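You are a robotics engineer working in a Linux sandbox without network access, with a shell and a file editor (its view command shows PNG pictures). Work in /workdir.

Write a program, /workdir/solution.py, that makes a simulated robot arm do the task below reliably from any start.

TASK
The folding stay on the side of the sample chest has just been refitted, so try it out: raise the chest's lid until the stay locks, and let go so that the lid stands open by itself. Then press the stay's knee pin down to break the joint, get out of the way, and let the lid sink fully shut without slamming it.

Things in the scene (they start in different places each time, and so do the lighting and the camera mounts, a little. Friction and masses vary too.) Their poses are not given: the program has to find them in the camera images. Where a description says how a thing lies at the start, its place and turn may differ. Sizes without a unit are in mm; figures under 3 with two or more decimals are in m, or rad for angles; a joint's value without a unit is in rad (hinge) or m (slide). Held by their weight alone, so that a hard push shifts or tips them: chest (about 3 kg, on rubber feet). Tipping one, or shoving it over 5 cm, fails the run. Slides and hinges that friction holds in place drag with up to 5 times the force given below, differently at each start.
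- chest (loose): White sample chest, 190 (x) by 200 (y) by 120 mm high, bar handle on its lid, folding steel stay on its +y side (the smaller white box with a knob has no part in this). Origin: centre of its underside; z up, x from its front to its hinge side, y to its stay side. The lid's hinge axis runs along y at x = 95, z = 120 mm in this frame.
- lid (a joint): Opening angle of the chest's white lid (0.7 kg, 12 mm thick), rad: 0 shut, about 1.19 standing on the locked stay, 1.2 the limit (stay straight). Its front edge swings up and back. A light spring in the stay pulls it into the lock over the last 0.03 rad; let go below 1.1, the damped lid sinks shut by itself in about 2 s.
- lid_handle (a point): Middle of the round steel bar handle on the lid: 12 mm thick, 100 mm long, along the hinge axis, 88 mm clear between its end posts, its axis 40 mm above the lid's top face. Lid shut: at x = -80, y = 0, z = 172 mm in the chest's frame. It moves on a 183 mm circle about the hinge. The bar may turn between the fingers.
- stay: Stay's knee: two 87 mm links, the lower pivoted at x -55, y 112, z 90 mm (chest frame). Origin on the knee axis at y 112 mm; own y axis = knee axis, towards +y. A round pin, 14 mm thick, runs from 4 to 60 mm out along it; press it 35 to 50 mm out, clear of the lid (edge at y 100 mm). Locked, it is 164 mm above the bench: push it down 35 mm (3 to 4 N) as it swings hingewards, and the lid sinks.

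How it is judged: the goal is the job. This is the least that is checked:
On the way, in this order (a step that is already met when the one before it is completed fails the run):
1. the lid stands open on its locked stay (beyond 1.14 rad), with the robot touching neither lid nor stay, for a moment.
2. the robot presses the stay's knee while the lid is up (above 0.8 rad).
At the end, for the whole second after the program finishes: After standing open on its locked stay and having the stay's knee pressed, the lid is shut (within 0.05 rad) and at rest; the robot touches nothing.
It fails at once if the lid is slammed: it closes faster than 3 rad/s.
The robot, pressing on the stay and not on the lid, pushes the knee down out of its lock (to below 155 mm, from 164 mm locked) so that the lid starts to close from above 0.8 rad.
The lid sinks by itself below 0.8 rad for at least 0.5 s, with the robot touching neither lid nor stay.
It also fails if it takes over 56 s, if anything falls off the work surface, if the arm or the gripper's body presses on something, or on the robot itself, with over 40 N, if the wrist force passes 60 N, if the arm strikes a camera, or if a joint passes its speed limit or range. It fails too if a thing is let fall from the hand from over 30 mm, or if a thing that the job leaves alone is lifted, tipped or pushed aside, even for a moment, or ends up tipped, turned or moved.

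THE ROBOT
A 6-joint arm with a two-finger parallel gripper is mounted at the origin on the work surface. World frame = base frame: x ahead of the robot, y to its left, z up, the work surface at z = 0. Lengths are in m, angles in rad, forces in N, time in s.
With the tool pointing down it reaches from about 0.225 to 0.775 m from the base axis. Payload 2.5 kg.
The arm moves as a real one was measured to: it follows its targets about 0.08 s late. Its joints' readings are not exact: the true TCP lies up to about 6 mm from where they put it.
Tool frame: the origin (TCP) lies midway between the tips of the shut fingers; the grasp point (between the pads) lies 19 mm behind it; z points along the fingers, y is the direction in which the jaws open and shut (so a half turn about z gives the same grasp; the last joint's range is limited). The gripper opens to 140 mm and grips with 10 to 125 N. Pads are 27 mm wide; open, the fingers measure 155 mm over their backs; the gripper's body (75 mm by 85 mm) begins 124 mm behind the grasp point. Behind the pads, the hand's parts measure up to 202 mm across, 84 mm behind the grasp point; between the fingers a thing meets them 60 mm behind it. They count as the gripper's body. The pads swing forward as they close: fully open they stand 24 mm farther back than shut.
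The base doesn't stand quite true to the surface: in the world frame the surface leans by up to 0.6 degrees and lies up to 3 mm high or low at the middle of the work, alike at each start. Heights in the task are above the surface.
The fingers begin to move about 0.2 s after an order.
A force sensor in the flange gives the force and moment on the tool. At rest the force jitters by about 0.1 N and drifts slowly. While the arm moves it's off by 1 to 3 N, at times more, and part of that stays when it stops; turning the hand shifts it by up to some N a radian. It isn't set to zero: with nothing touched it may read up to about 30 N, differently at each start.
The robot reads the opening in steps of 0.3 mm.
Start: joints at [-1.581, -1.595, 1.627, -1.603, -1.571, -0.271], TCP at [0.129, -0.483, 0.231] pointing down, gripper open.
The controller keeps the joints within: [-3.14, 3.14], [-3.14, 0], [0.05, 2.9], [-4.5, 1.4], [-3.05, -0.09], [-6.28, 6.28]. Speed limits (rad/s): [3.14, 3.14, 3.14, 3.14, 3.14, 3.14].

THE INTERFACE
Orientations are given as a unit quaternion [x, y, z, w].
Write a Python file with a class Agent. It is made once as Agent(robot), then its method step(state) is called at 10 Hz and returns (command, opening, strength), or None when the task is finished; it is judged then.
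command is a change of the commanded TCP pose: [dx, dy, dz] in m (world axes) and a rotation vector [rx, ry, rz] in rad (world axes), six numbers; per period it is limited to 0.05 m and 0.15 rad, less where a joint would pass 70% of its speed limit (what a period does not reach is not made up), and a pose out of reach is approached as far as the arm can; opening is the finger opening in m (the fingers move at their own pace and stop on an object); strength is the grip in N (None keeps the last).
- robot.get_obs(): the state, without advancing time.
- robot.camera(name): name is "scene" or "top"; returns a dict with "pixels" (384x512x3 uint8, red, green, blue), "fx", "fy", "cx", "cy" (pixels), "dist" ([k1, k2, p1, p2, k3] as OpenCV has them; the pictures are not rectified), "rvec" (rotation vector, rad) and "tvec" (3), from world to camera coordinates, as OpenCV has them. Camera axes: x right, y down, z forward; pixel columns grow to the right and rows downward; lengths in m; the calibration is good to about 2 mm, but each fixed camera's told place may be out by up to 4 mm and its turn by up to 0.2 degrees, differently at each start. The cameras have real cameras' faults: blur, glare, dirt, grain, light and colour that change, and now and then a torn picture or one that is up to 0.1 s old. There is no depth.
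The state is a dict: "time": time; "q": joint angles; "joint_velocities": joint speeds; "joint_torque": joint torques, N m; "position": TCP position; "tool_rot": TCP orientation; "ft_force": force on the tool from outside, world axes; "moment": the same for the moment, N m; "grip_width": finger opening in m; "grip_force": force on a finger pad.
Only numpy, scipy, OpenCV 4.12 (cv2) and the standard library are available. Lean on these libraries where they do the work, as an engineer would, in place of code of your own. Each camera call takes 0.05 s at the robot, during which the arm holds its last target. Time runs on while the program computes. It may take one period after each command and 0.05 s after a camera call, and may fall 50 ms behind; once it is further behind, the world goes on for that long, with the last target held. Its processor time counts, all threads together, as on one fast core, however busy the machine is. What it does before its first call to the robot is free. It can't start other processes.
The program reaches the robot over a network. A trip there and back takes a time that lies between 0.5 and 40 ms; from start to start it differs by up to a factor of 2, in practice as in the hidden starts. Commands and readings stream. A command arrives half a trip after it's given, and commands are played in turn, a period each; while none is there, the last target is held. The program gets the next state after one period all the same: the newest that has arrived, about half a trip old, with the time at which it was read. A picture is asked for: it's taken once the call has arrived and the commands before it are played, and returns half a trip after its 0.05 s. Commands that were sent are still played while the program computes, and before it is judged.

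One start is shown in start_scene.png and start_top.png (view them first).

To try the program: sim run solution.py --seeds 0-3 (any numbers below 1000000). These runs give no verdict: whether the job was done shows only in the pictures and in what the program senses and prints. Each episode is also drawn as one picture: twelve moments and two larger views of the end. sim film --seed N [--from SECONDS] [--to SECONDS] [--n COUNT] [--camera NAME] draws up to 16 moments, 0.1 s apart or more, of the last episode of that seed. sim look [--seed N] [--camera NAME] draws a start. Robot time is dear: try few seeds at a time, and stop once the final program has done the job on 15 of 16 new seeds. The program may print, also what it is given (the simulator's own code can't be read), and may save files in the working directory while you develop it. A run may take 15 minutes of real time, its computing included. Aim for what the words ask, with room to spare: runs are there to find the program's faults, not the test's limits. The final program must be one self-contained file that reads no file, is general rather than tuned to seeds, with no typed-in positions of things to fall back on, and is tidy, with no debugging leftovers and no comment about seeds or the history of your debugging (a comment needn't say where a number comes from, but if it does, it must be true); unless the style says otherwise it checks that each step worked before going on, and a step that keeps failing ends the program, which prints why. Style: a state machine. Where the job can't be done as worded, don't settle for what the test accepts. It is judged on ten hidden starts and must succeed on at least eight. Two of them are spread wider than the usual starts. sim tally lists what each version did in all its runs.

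View /workdir/start_scene.png

View /workdir/start_top.png

```bash
cd /workdir; ls -la; sim --help; sim run --help; sim film --help; sim look --help; python3 -V; nproc; python3 -c "import matplotlib, PIL"
```

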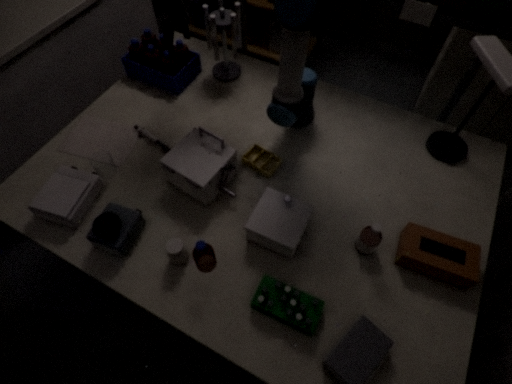

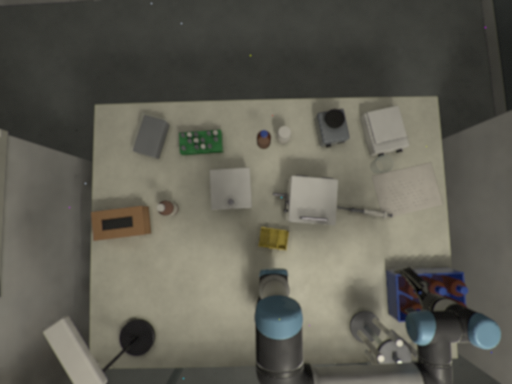

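```text
total 448
drwxr-xr-x  3 agent agent   4096 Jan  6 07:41 .
drwxr-xr-x 23 root  root    4096 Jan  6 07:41 ..
drwxr-xr-x  2 agent agent   4096 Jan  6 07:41 pics
-rw-r--r--  1 agent agent 250858 Jan  1  1970 start_scene.png
-rw-r--r--  1 agent agent 191641 Jan  1  1970 start_top.png
usage: sim [-h] {run,look,film,tally} ...

positional arguments:
  {run,look,film,tally}

options:
  -h, --help            show this help message and exit
usage: sim run [-h] [--seeds SEEDS] [--film] program

positional arguments:
  program

options:
  -h, --help     show this help message and exit
  --seeds SEEDS
  --film
usage: sim film [-h] [--seed SEED] [--from START] [--to STOP] [--n N]
                [--camera CAMERA]

options:
  -h, --help       show this help message and exit
  --seed SEED
  --from START
  --to STOP
  --n N
  --camera CAMERA
usage: sim look [-h] [--seed SEED] [--camera CAMERA]

options:
  -h, --help       show this help message and exit
  --seed SEED
  --camera CAMERA
Python 3.13.15
4
Traceback (most recent call last):
  File "<string>", line 1, in <module>
    import matplotlib, PIL
ModuleNotFoundError: No module named 'matplotlib'
```

```bash
cd /workdir; mkdir -p dev; cat > dev/grab.py <<'E'
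import numpy as np, pickle, time, os
class Agent:
    def __init__(s, robot):
        s.r=robot
    def step(s, st):
        d={'st':st}
        for n in ('scene','top'):
            d[n]=[s.r.camera(n) for _ in range(6)]
        k=len([f for f in os.listdir('/workdir/dev') if f.startswith('g_')])
        pickle.dump(d,open(f'/workdir/dev/g_{k:03d}.pkl','wb'))
        print(k, st)
        for n in ('scene','top'): print({a:b for a,b in d[n][0].items() if a!='pixels'})
        return None
E
time sim run dev/grab.py --seeds 0-1; ls pics dev; time sim look --seed 2
```

```text
seed 0: ran (2.22 s)
  peaks (forces smoothed over 0.04 s; joint_speed as a share of its limit): {'wrist_N': 0.02, 'joint_speed': 0.0}
  printed:
    0 {'time': 0.0, 'q': array([-1.581312, -1.594512,  1.627236, -1.603488, -1.5708  , -0.271344]), 'joint_velocities': array([ 0.00067467, -0.0001695 , -0.00157607,  0.0002333 , -0.00147929,
            0.00033149]), 'joint_torque': array([ 1.89821162e-01, -2.25229979e+01, -2.36722227e+01, -2.66343011e+00,
           -3.60702281e-03,  1.85387478e-02]), 'position': array([ 0.12892601, -0.48308323,  0.23118574]), 'tool_rot': array([ 7.93057674e-01, -6.09146554e-01, -1.11787563e-05, -1.18179497e-05]), 'ft_force': array([  8.97040722,  16.8856811 , -28.26084102]), 'moment': array([ 0.5755307 , -0.03697694,  0.16110529]), 'grip_force': 0.0, 'grip_width': 0.140112}
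    {'fx': 343.84000000000003, 'fy': 343.68000000000006, 'cx': 256.3, 'cy': 191.82, 'dist': array([-0.028 ,  0.0185,  0.    ,  0.    ,  0.    ]), 'rvec': array([ 1.37164402,  2.39847152, -0.70499941]), 'tvec': array([ 0.20814949, -0.33714982,  1.52709793])}
    {'fx': 265.8285714285714, 'fy': 265.8285714285714, 'cx': 259.6142857142857, 'cy': 192.64285714285714, 'dist': array([-0.0238,  0.    ,  0.    ,  0.    ,  0.    ]), 'rvec': array([ 2.16511861, -2.17757188,  0.11354305]), 'tvec': array([0.04806053, 0.54175076, 1.21084962])}
seed 1: ran (2.34 s)
  peaks (forces smoothed over 0.04 s; joint_speed as a share of its limit): {'wrist_N': 0.02, 'joint_speed': 0.0}
  printed:
    1 {'time': 0.0, 'q': array([-1.5813  , -1.594488,  1.6272  , -1.603512, -1.5708  , -0.271284]), 'joint_velocities': array([ 8.43692225e-05,  2.46614400e-04, -1.45016854e-03,  5.53037851e-04,
            1.63324686e-04,  1.07630943e-03]), 'joint_torque': array([  0.19986189, -22.5837141 , -23.64930631,  -2.65655393,
             0.0475583 ,   0.04313579]), 'position': array([ 0.12893157, -0.48310441,  0.23119428]), 'tool_rot': array([ 7.93043055e-01, -6.09165588e-01, -3.64740808e-07,  2.57161078e-06]), 'ft_force': array([  2.4163579 , -16.35103752,  -7.2942777 ]), 'moment': array([ 0.03923937, -0.01535538,  0.05495055]), 'grip_force': 0.0, 'grip_width': 0.140112}
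    {'fx': 343.84000000000003, 'fy': 343.68000000000006, 'cx': 256.3, 'cy': 191.82, 'dist': array([-0.028 ,  0.0185,  0.    ,  0.    ,  0.    ]), 'rvec': array([ 1.42082064,  2.35585847, -0.69901399]), 'tvec': array([ 0.17807819, -0.35014378,  1.49792945])}
    {'fx': 265.8285714285714, 'fy': 265.8285714285714, 'cx': 259.6142857142857, 'cy': 192.64285714285714, 'dist': array([-0.0238,  0.    ,  0.    ,  0.    ,  0.    ]), 'rvec': array([ 2.14310472, -2.1867793 ,  0.11997961]), 'tvec': array([0.06836802, 0.53959455, 1.22992886])}
2 run
dev:
g_000.pkl
g_001.pkl
grab.py

pics:
picture: /workdir/pics/look_1.png

real	0m6.741s
user	0m0.027s
sys	0m0.007s

real	0m2.200s
user	0m0.032s
sys	0m0.004s
```

```bash
cd /workdir; sim run dev/grab.py --seeds 2-15 | grep seed; ls pics; cat > dev/mont.py <<'E'
import pickle,cv2,numpy as np,glob
fs=sorted(glob.glob('dev/g_*.pkl'))
for n in ('scene','top'):
    ims=[pickle.load(open(f,'rb'))[n][0]['pixels'][:,:,::-1] for f in fs[:16]]
    cv2.imwrite(f'dev/m_{n}.png',np.vstack([np.hstack(ims[i*4:i*4+4]) for i in range(4)]))
E
python3 dev/mont.py
```

View /workdir/dev/m_scene.png

View /workdir/dev/m_top.png

View /workdir/pics/look_1.png

```text
seed 2: ran (2.23 s)
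seed 3: ran (2.22 s)
seed 4: ran (2.27 s)
seed 5: ran (2.19 s)
seed 6: ran (2.28 s)
seed 7: ran (2.33 s)
seed 8: ran (2.38 s)
seed 9: ran (2.28 s)
seed 10: ran (2.38 s)
seed 11: ran (2.28 s)
seed 12: ran (2.38 s)
seed 13: ran (2.38 s)
seed 14: ran (2.27 s)
seed 15: ran (2.23 s)
look_1.png
```

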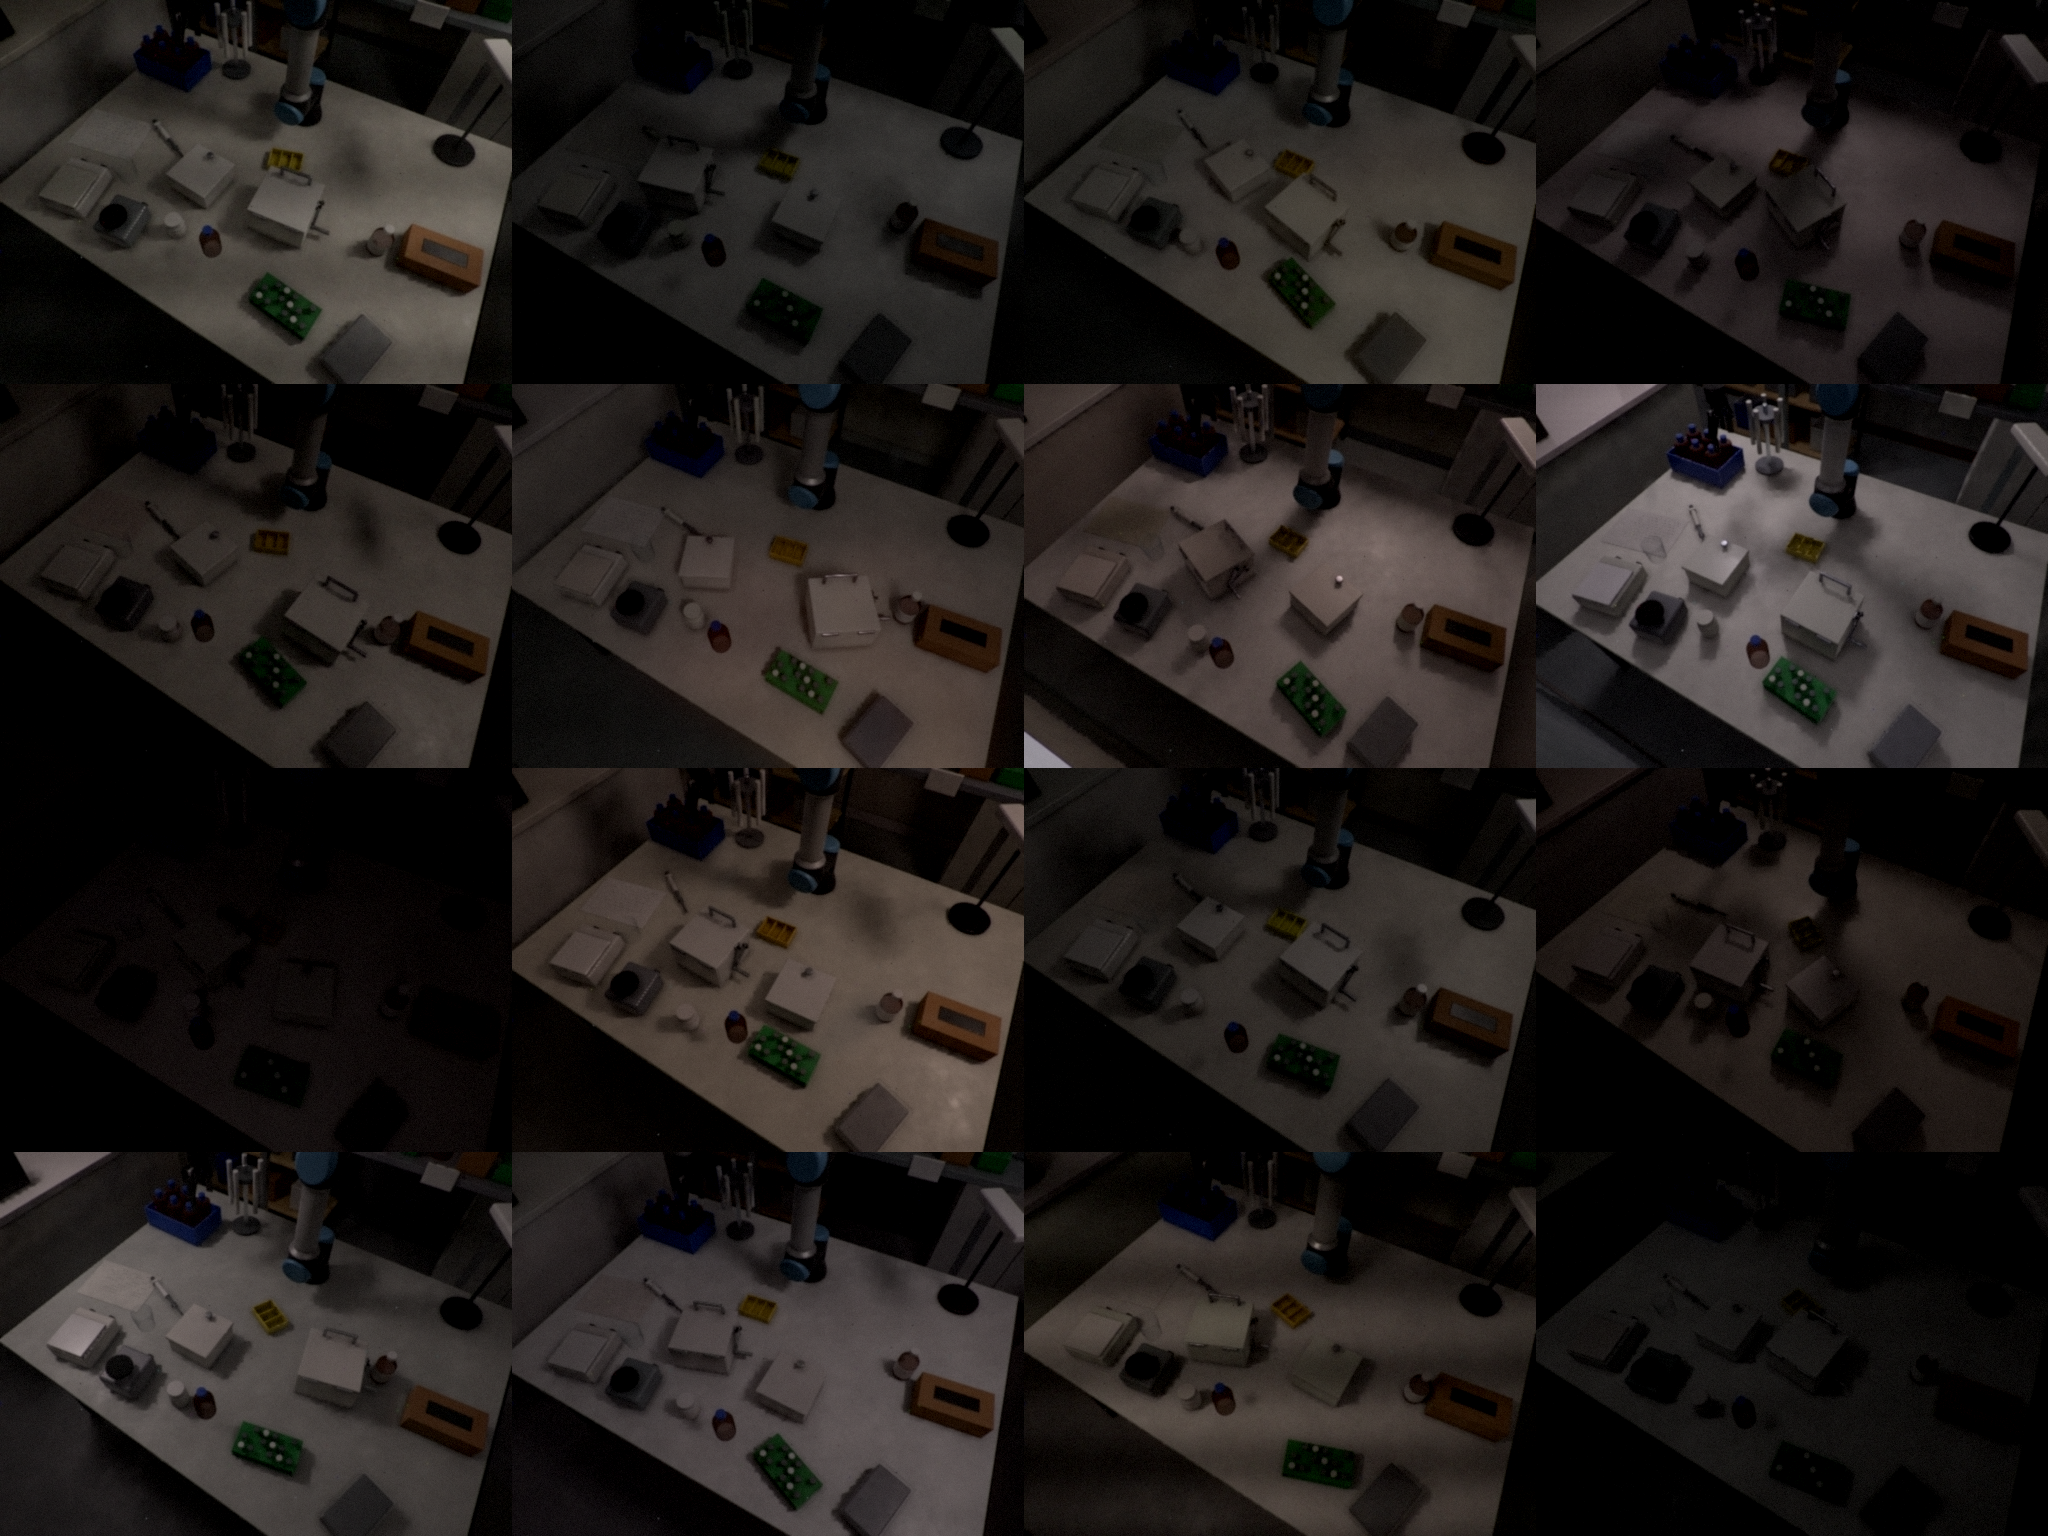

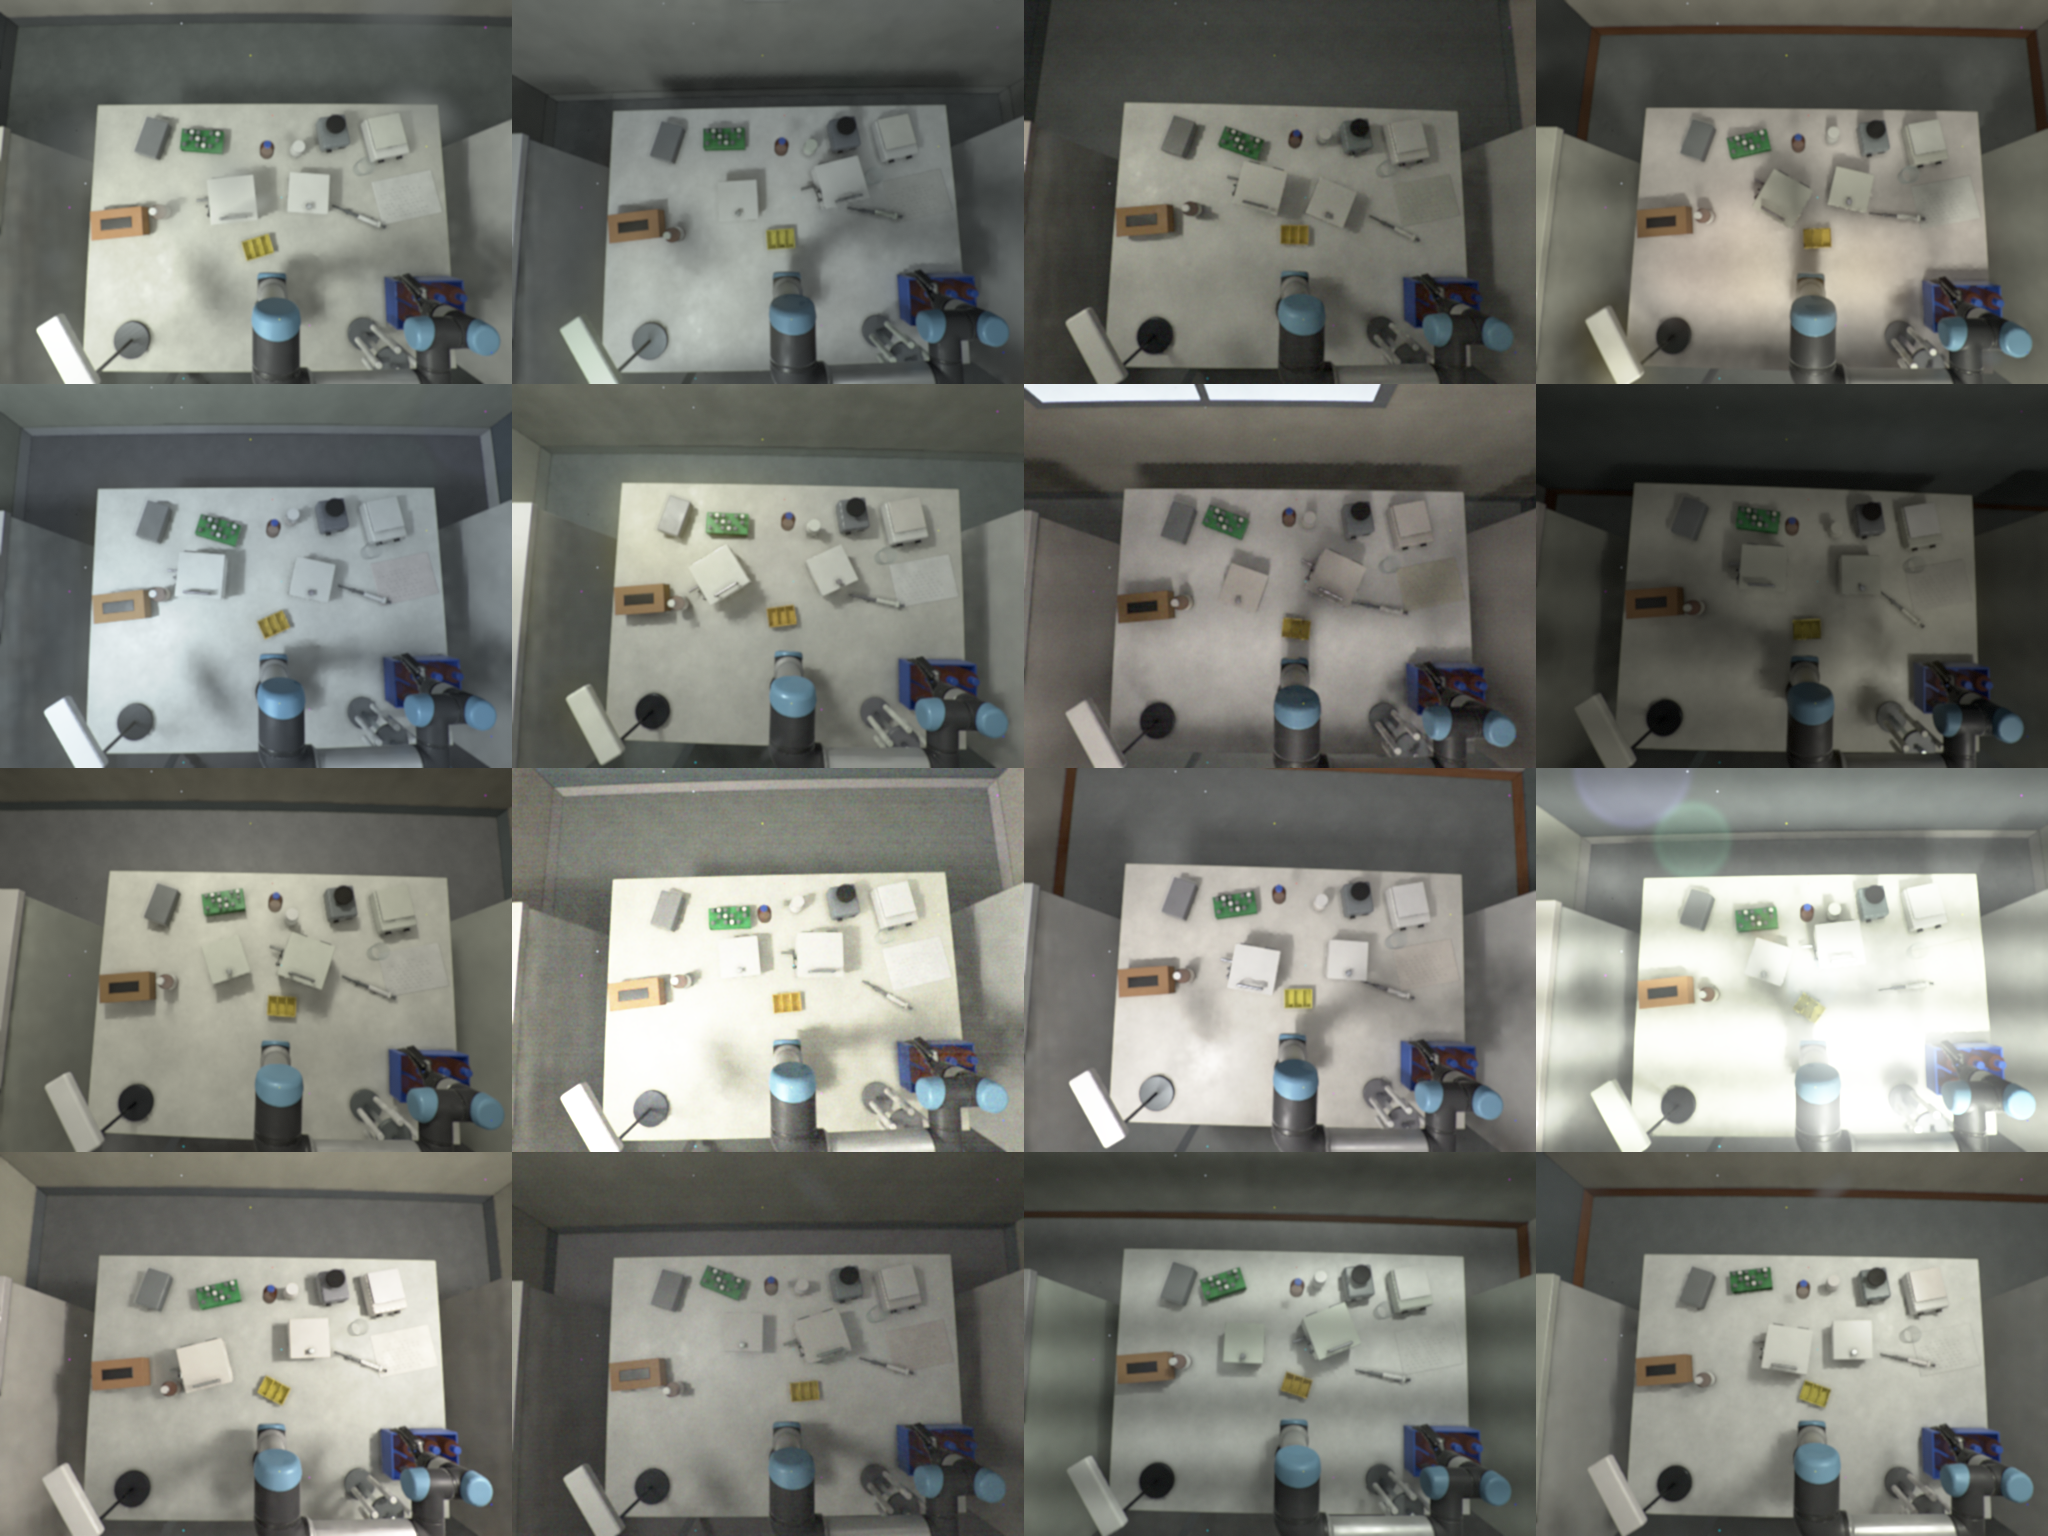

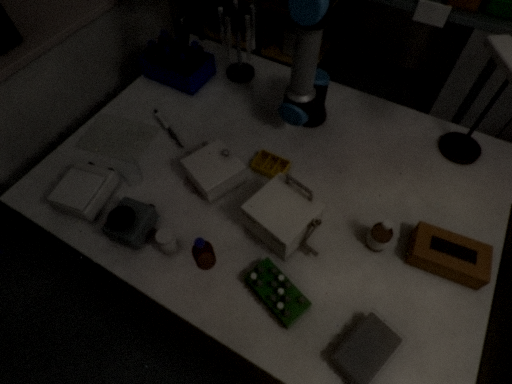

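```bash
cd /workdir; cat > dev/zoom.py <<'E'
import pickle,cv2,numpy as np,glob
fs=sorted(glob.glob('dev/g_*.pkl'))
cs={'scene':[(285,208),(168,175),(280,212),(270,205),(322,230),(330,222),(192,175),(285,228),(212,180),(198,180),(295,195),(192,192),(332,212),(192,185),(197,175),(270,195)],
'top':[(230,198),(325,183),(236,187),(248,197),(202,190),(207,190),(312,192),(227,182),(305,192),(307,186),(230,198),(302,175),(203,213),(310,183),(305,180),(250,195)]}
for n in ('scene','top'):
    out=[]
    for f,c in zip(fs,cs[n]):
        d=pickle.load(open(f,'rb'))
        a=np.mean([x['pixels'][:,:,::-1] for x in d[n]],0)
        r=60 if n=='scene' else 45
        a=a[c[1]-r:c[1]+r,c[0]-r:c[0]+r]
        lo,hi=np.percentile(a,[0.2,99.8]); print(n,f,lo,hi,np.std([x['pixels'][c[1]-5:c[1]+5,c[0]-5:c[0]+5] for x in d[n]],0).mean(), [round(x['pixels'].mean(),1) for x in d[n]])
        out.append(cv2.resize(np.clip((a-lo)/(hi-lo)*255,0,255).astype('uint8'),(480,480),interpolation=cv2.INTER_CUBIC))
        R=cv2.Rodrigues(d[n][0]['rvec'])[0]
    print(-R.T@d[n][0]['tvec'])
    cv2.imwrite(f'dev/z_{n}.png',np.vstack([np.hstack(out[i*4:i*4+4]) for i in range(4)]))
E
python3 dev/zoom.py
```

View /workdir/dev/z_scene.png

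View /workdir/dev/z_top.png

```text
scene dev/g_000.pkl 0.0 102.66666666666667 5.32526126307274 [np.float64(43.4), np.float64(42.3), np.float64(44.0), np.float64(44.9), np.float64(42.9), np.float64(43.5)]
scene dev/g_001.pkl 0.0 44.766999999999825 2.568839316538993 [np.float64(19.1), np.float64(19.5), np.float64(19.1), np.float64(19.0), np.float64(19.8), np.float64(19.2)]
scene dev/g_002.pkl 0.0 75.76699999999983 2.336090010997031 [np.float64(29.5), np.float64(29.6), np.float64(29.6), np.float64(30.0), np.float64(30.0), np.float64(29.5)]
scene dev/g_003.pkl 0.0 71.83333333333333 3.292267577998508 [np.float64(18.1), np.float64(18.0), np.float64(19.3), np.float64(19.3), np.float64(18.1), np.float64(18.0)]
scene dev/g_004.pkl 0.0 64.33333333333333 2.3596250444206976 [np.float64(22.9), np.float64(22.7), np.float64(22.4), np.float64(22.8), np.float64(21.7), np.float64(22.8)]
scene dev/g_005.pkl 0.0 98.5 2.7576368550956714 [np.float64(36.0), np.float64(37.8), np.float64(37.7), np.float64(38.2), np.float64(37.5), np.float64(36.5)]
scene dev/g_006.pkl 2.0 99.0 2.44089051289777 [np.float64(41.6), np.float64(39.5), np.float64(40.8), np.float64(39.0), np.float64(39.8), np.float64(40.2)]
scene dev/g_007.pkl 7.0 116.33333333333333 2.5682705851337757 [np.float64(57.7), np.float64(54.7), np.float64(53.8), np.float64(54.7), np.float64(54.0), np.float64(55.3)]
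scene dev/g_008.pkl 0.0 17.333333333333332 3.135660658578295 [np.float64(3.8), np.float64(3.4), np.float64(3.3), np.float64(3.0), np.float64(3.3), np.float64(3.3)]
scene dev/g_009.pkl 0.0 92.66666666666667 2.3850002169644995 [np.float64(42.0), np.float64(43.6), np.float64(40.5), np.float64(42.7), np.float64(42.5), np.float64(42.6)]
scene dev/g_010.pkl 0.0 66.33333333333333 1.9612605593490875 [np.float64(22.9), np.float64(22.9), np.float64(22.9), np.float64(23.1), np.float64(22.9), np.float64(22.9)]
scene dev/g_011.pkl 0.0 54.0 2.516765472297462 [np.float64(13.4), np.float64(12.5), np.float64(12.5), np.float64(12.5), np.float64(11.7), np.float64(12.6)]
scene dev/g_012.pkl 0.0 92.5 1.9497269945653186 [np.float64(42.6), np.float64(42.7), np.float64(42.6), np.float64(42.6), np.float64(42.6), np.float64(42.6)]
scene dev/g_013.pkl 0.0 84.33333333333333 2.259292963418367 [np.float64(40.8), np.float64(43.3), np.float64(42.8), np.float64(43.0), np.float64(42.8), np.float64(44.1)]
scene dev/g_014.pkl 0.0 73.66666666666667 8.286855381683509 [np.float64(28.7), np.float64(26.5), np.float64(28.8), np.float64(29.2), np.float64(28.1), np.float64(29.0)]
scene dev/g_015.pkl 0.0 25.0 2.8156040333897794 [np.float64(6.8), np.float64(6.3), np.float64(6.8), np.float64(6.6), np.float64(6.3), np.float64(6.8)]
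[1.07393457 0.35109715 1.06891972]
top dev/g_000.pkl 73.19933333333333 221.5669999999997 2.3743350429109764 [np.float64(123.9), np.float64(126.0), np.float64(121.7), np.float64(121.8), np.float64(123.9), np.float64(123.9)]
top dev/g_001.pkl 49.433 158.33333333333334 0.89626729195237 [np.float64(101.1), np.float64(101.1), np.float64(99.9), np.float64(101.4), np.float64(100.3), np.float64(100.2)]
top dev/g_002.pkl 30.599666666666668 159.66666666666666 1.8323821636850766 [np.float64(84.4), np.float64(83.6), np.float64(84.4), np.float64(83.9), np.float64(84.6), np.float64(85.7)]
top dev/g_003.pkl 41.766333333333336 205.5 5.019718274370639 [np.float64(105.5), np.float64(107.8), np.float64(107.2), np.float64(107.1), np.float64(110.4), np.float64(107.7)]
top dev/g_004.pkl 62.699333333333335 232.23366666666638 4.305886337813005 [np.float64(123.4), np.float64(126.6), np.float64(124.6), np.float64(126.3), np.float64(119.2), np.float64(127.5)]
top dev/g_005.pkl 59.333333333333336 227.16666666666666 1.5436142496410619 [np.float64(116.7), np.float64(117.8), np.float64(119.4), np.float64(118.7), np.float64(118.8), np.float64(119.2)]
top dev/g_006.pkl 51.333333333333336 153.90033333333304 3.6954965116276743 [np.float64(104.8), np.float64(106.8), np.float64(104.2), np.float64(105.3), np.float64(104.8), np.float64(104.4)]
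top dev/g_007.pkl 23.0 96.83333333333333 5.901036704692751 [np.float64(54.6), np.float64(54.7), np.float64(57.3), np.float64(55.5), np.float64(52.9), np.float64(54.6)]
top dev/g_008.pkl 36.099666666666664 199.16666666666666 2.2233709744846784 [np.float64(113.1), np.float64(112.3), np.float64(111.0), np.float64(109.5), np.float64(111.7), np.float64(113.0)]
top dev/g_009.pkl 83.43299999999999 248.0 1.0313157421158434 [np.float64(166.1), np.float64(165.7), np.float64(165.1), np.float64(167.7), np.float64(165.0), np.float64(165.2)]
top dev/g_010.pkl 67.366 231.16666666666666 0.6602346352051579 [np.float64(131.4), np.float64(131.4), np.float64(131.4), np.float64(132.8), np.float64(131.4), np.float64(131.4)]
top dev/g_011.pkl 98.66666666666667 252.66666666666666 4.316564391949499 [np.float64(186.7), np.float64(181.2), np.float64(184.6), np.float64(186.4), np.float64(183.6), np.float64(185.0)]
top dev/g_012.pkl 66.59966666666666 225.83333333333334 1.4004912783346977 [np.float64(133.6), np.float64(133.8), np.float64(131.5), np.float64(134.5), np.float64(133.5), np.float64(133.5)]
top dev/g_013.pkl 65.43299999999999 159.5 1.5204896639903545 [np.float64(97.6), np.float64(97.6), np.float64(98.7), np.float64(99.0), np.float64(97.6), np.float64(97.5)]
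top dev/g_014.pkl 68.66666666666667 192.0 18.797938739453095 [np.float64(103.3), np.float64(104.3), np.float64(102.2), np.float64(103.7), np.float64(105.2), np.float64(104.7)]
top dev/g_015.pkl 54.599666666666664 206.16666666666666 2.5499798424843676 [np.float64(118.6), np.float64(114.3), np.float64(119.0), np.float64(117.0), np.float64(118.1), np.float64(117.0)]
[0.40776986 0.06449658 1.28555263]
```

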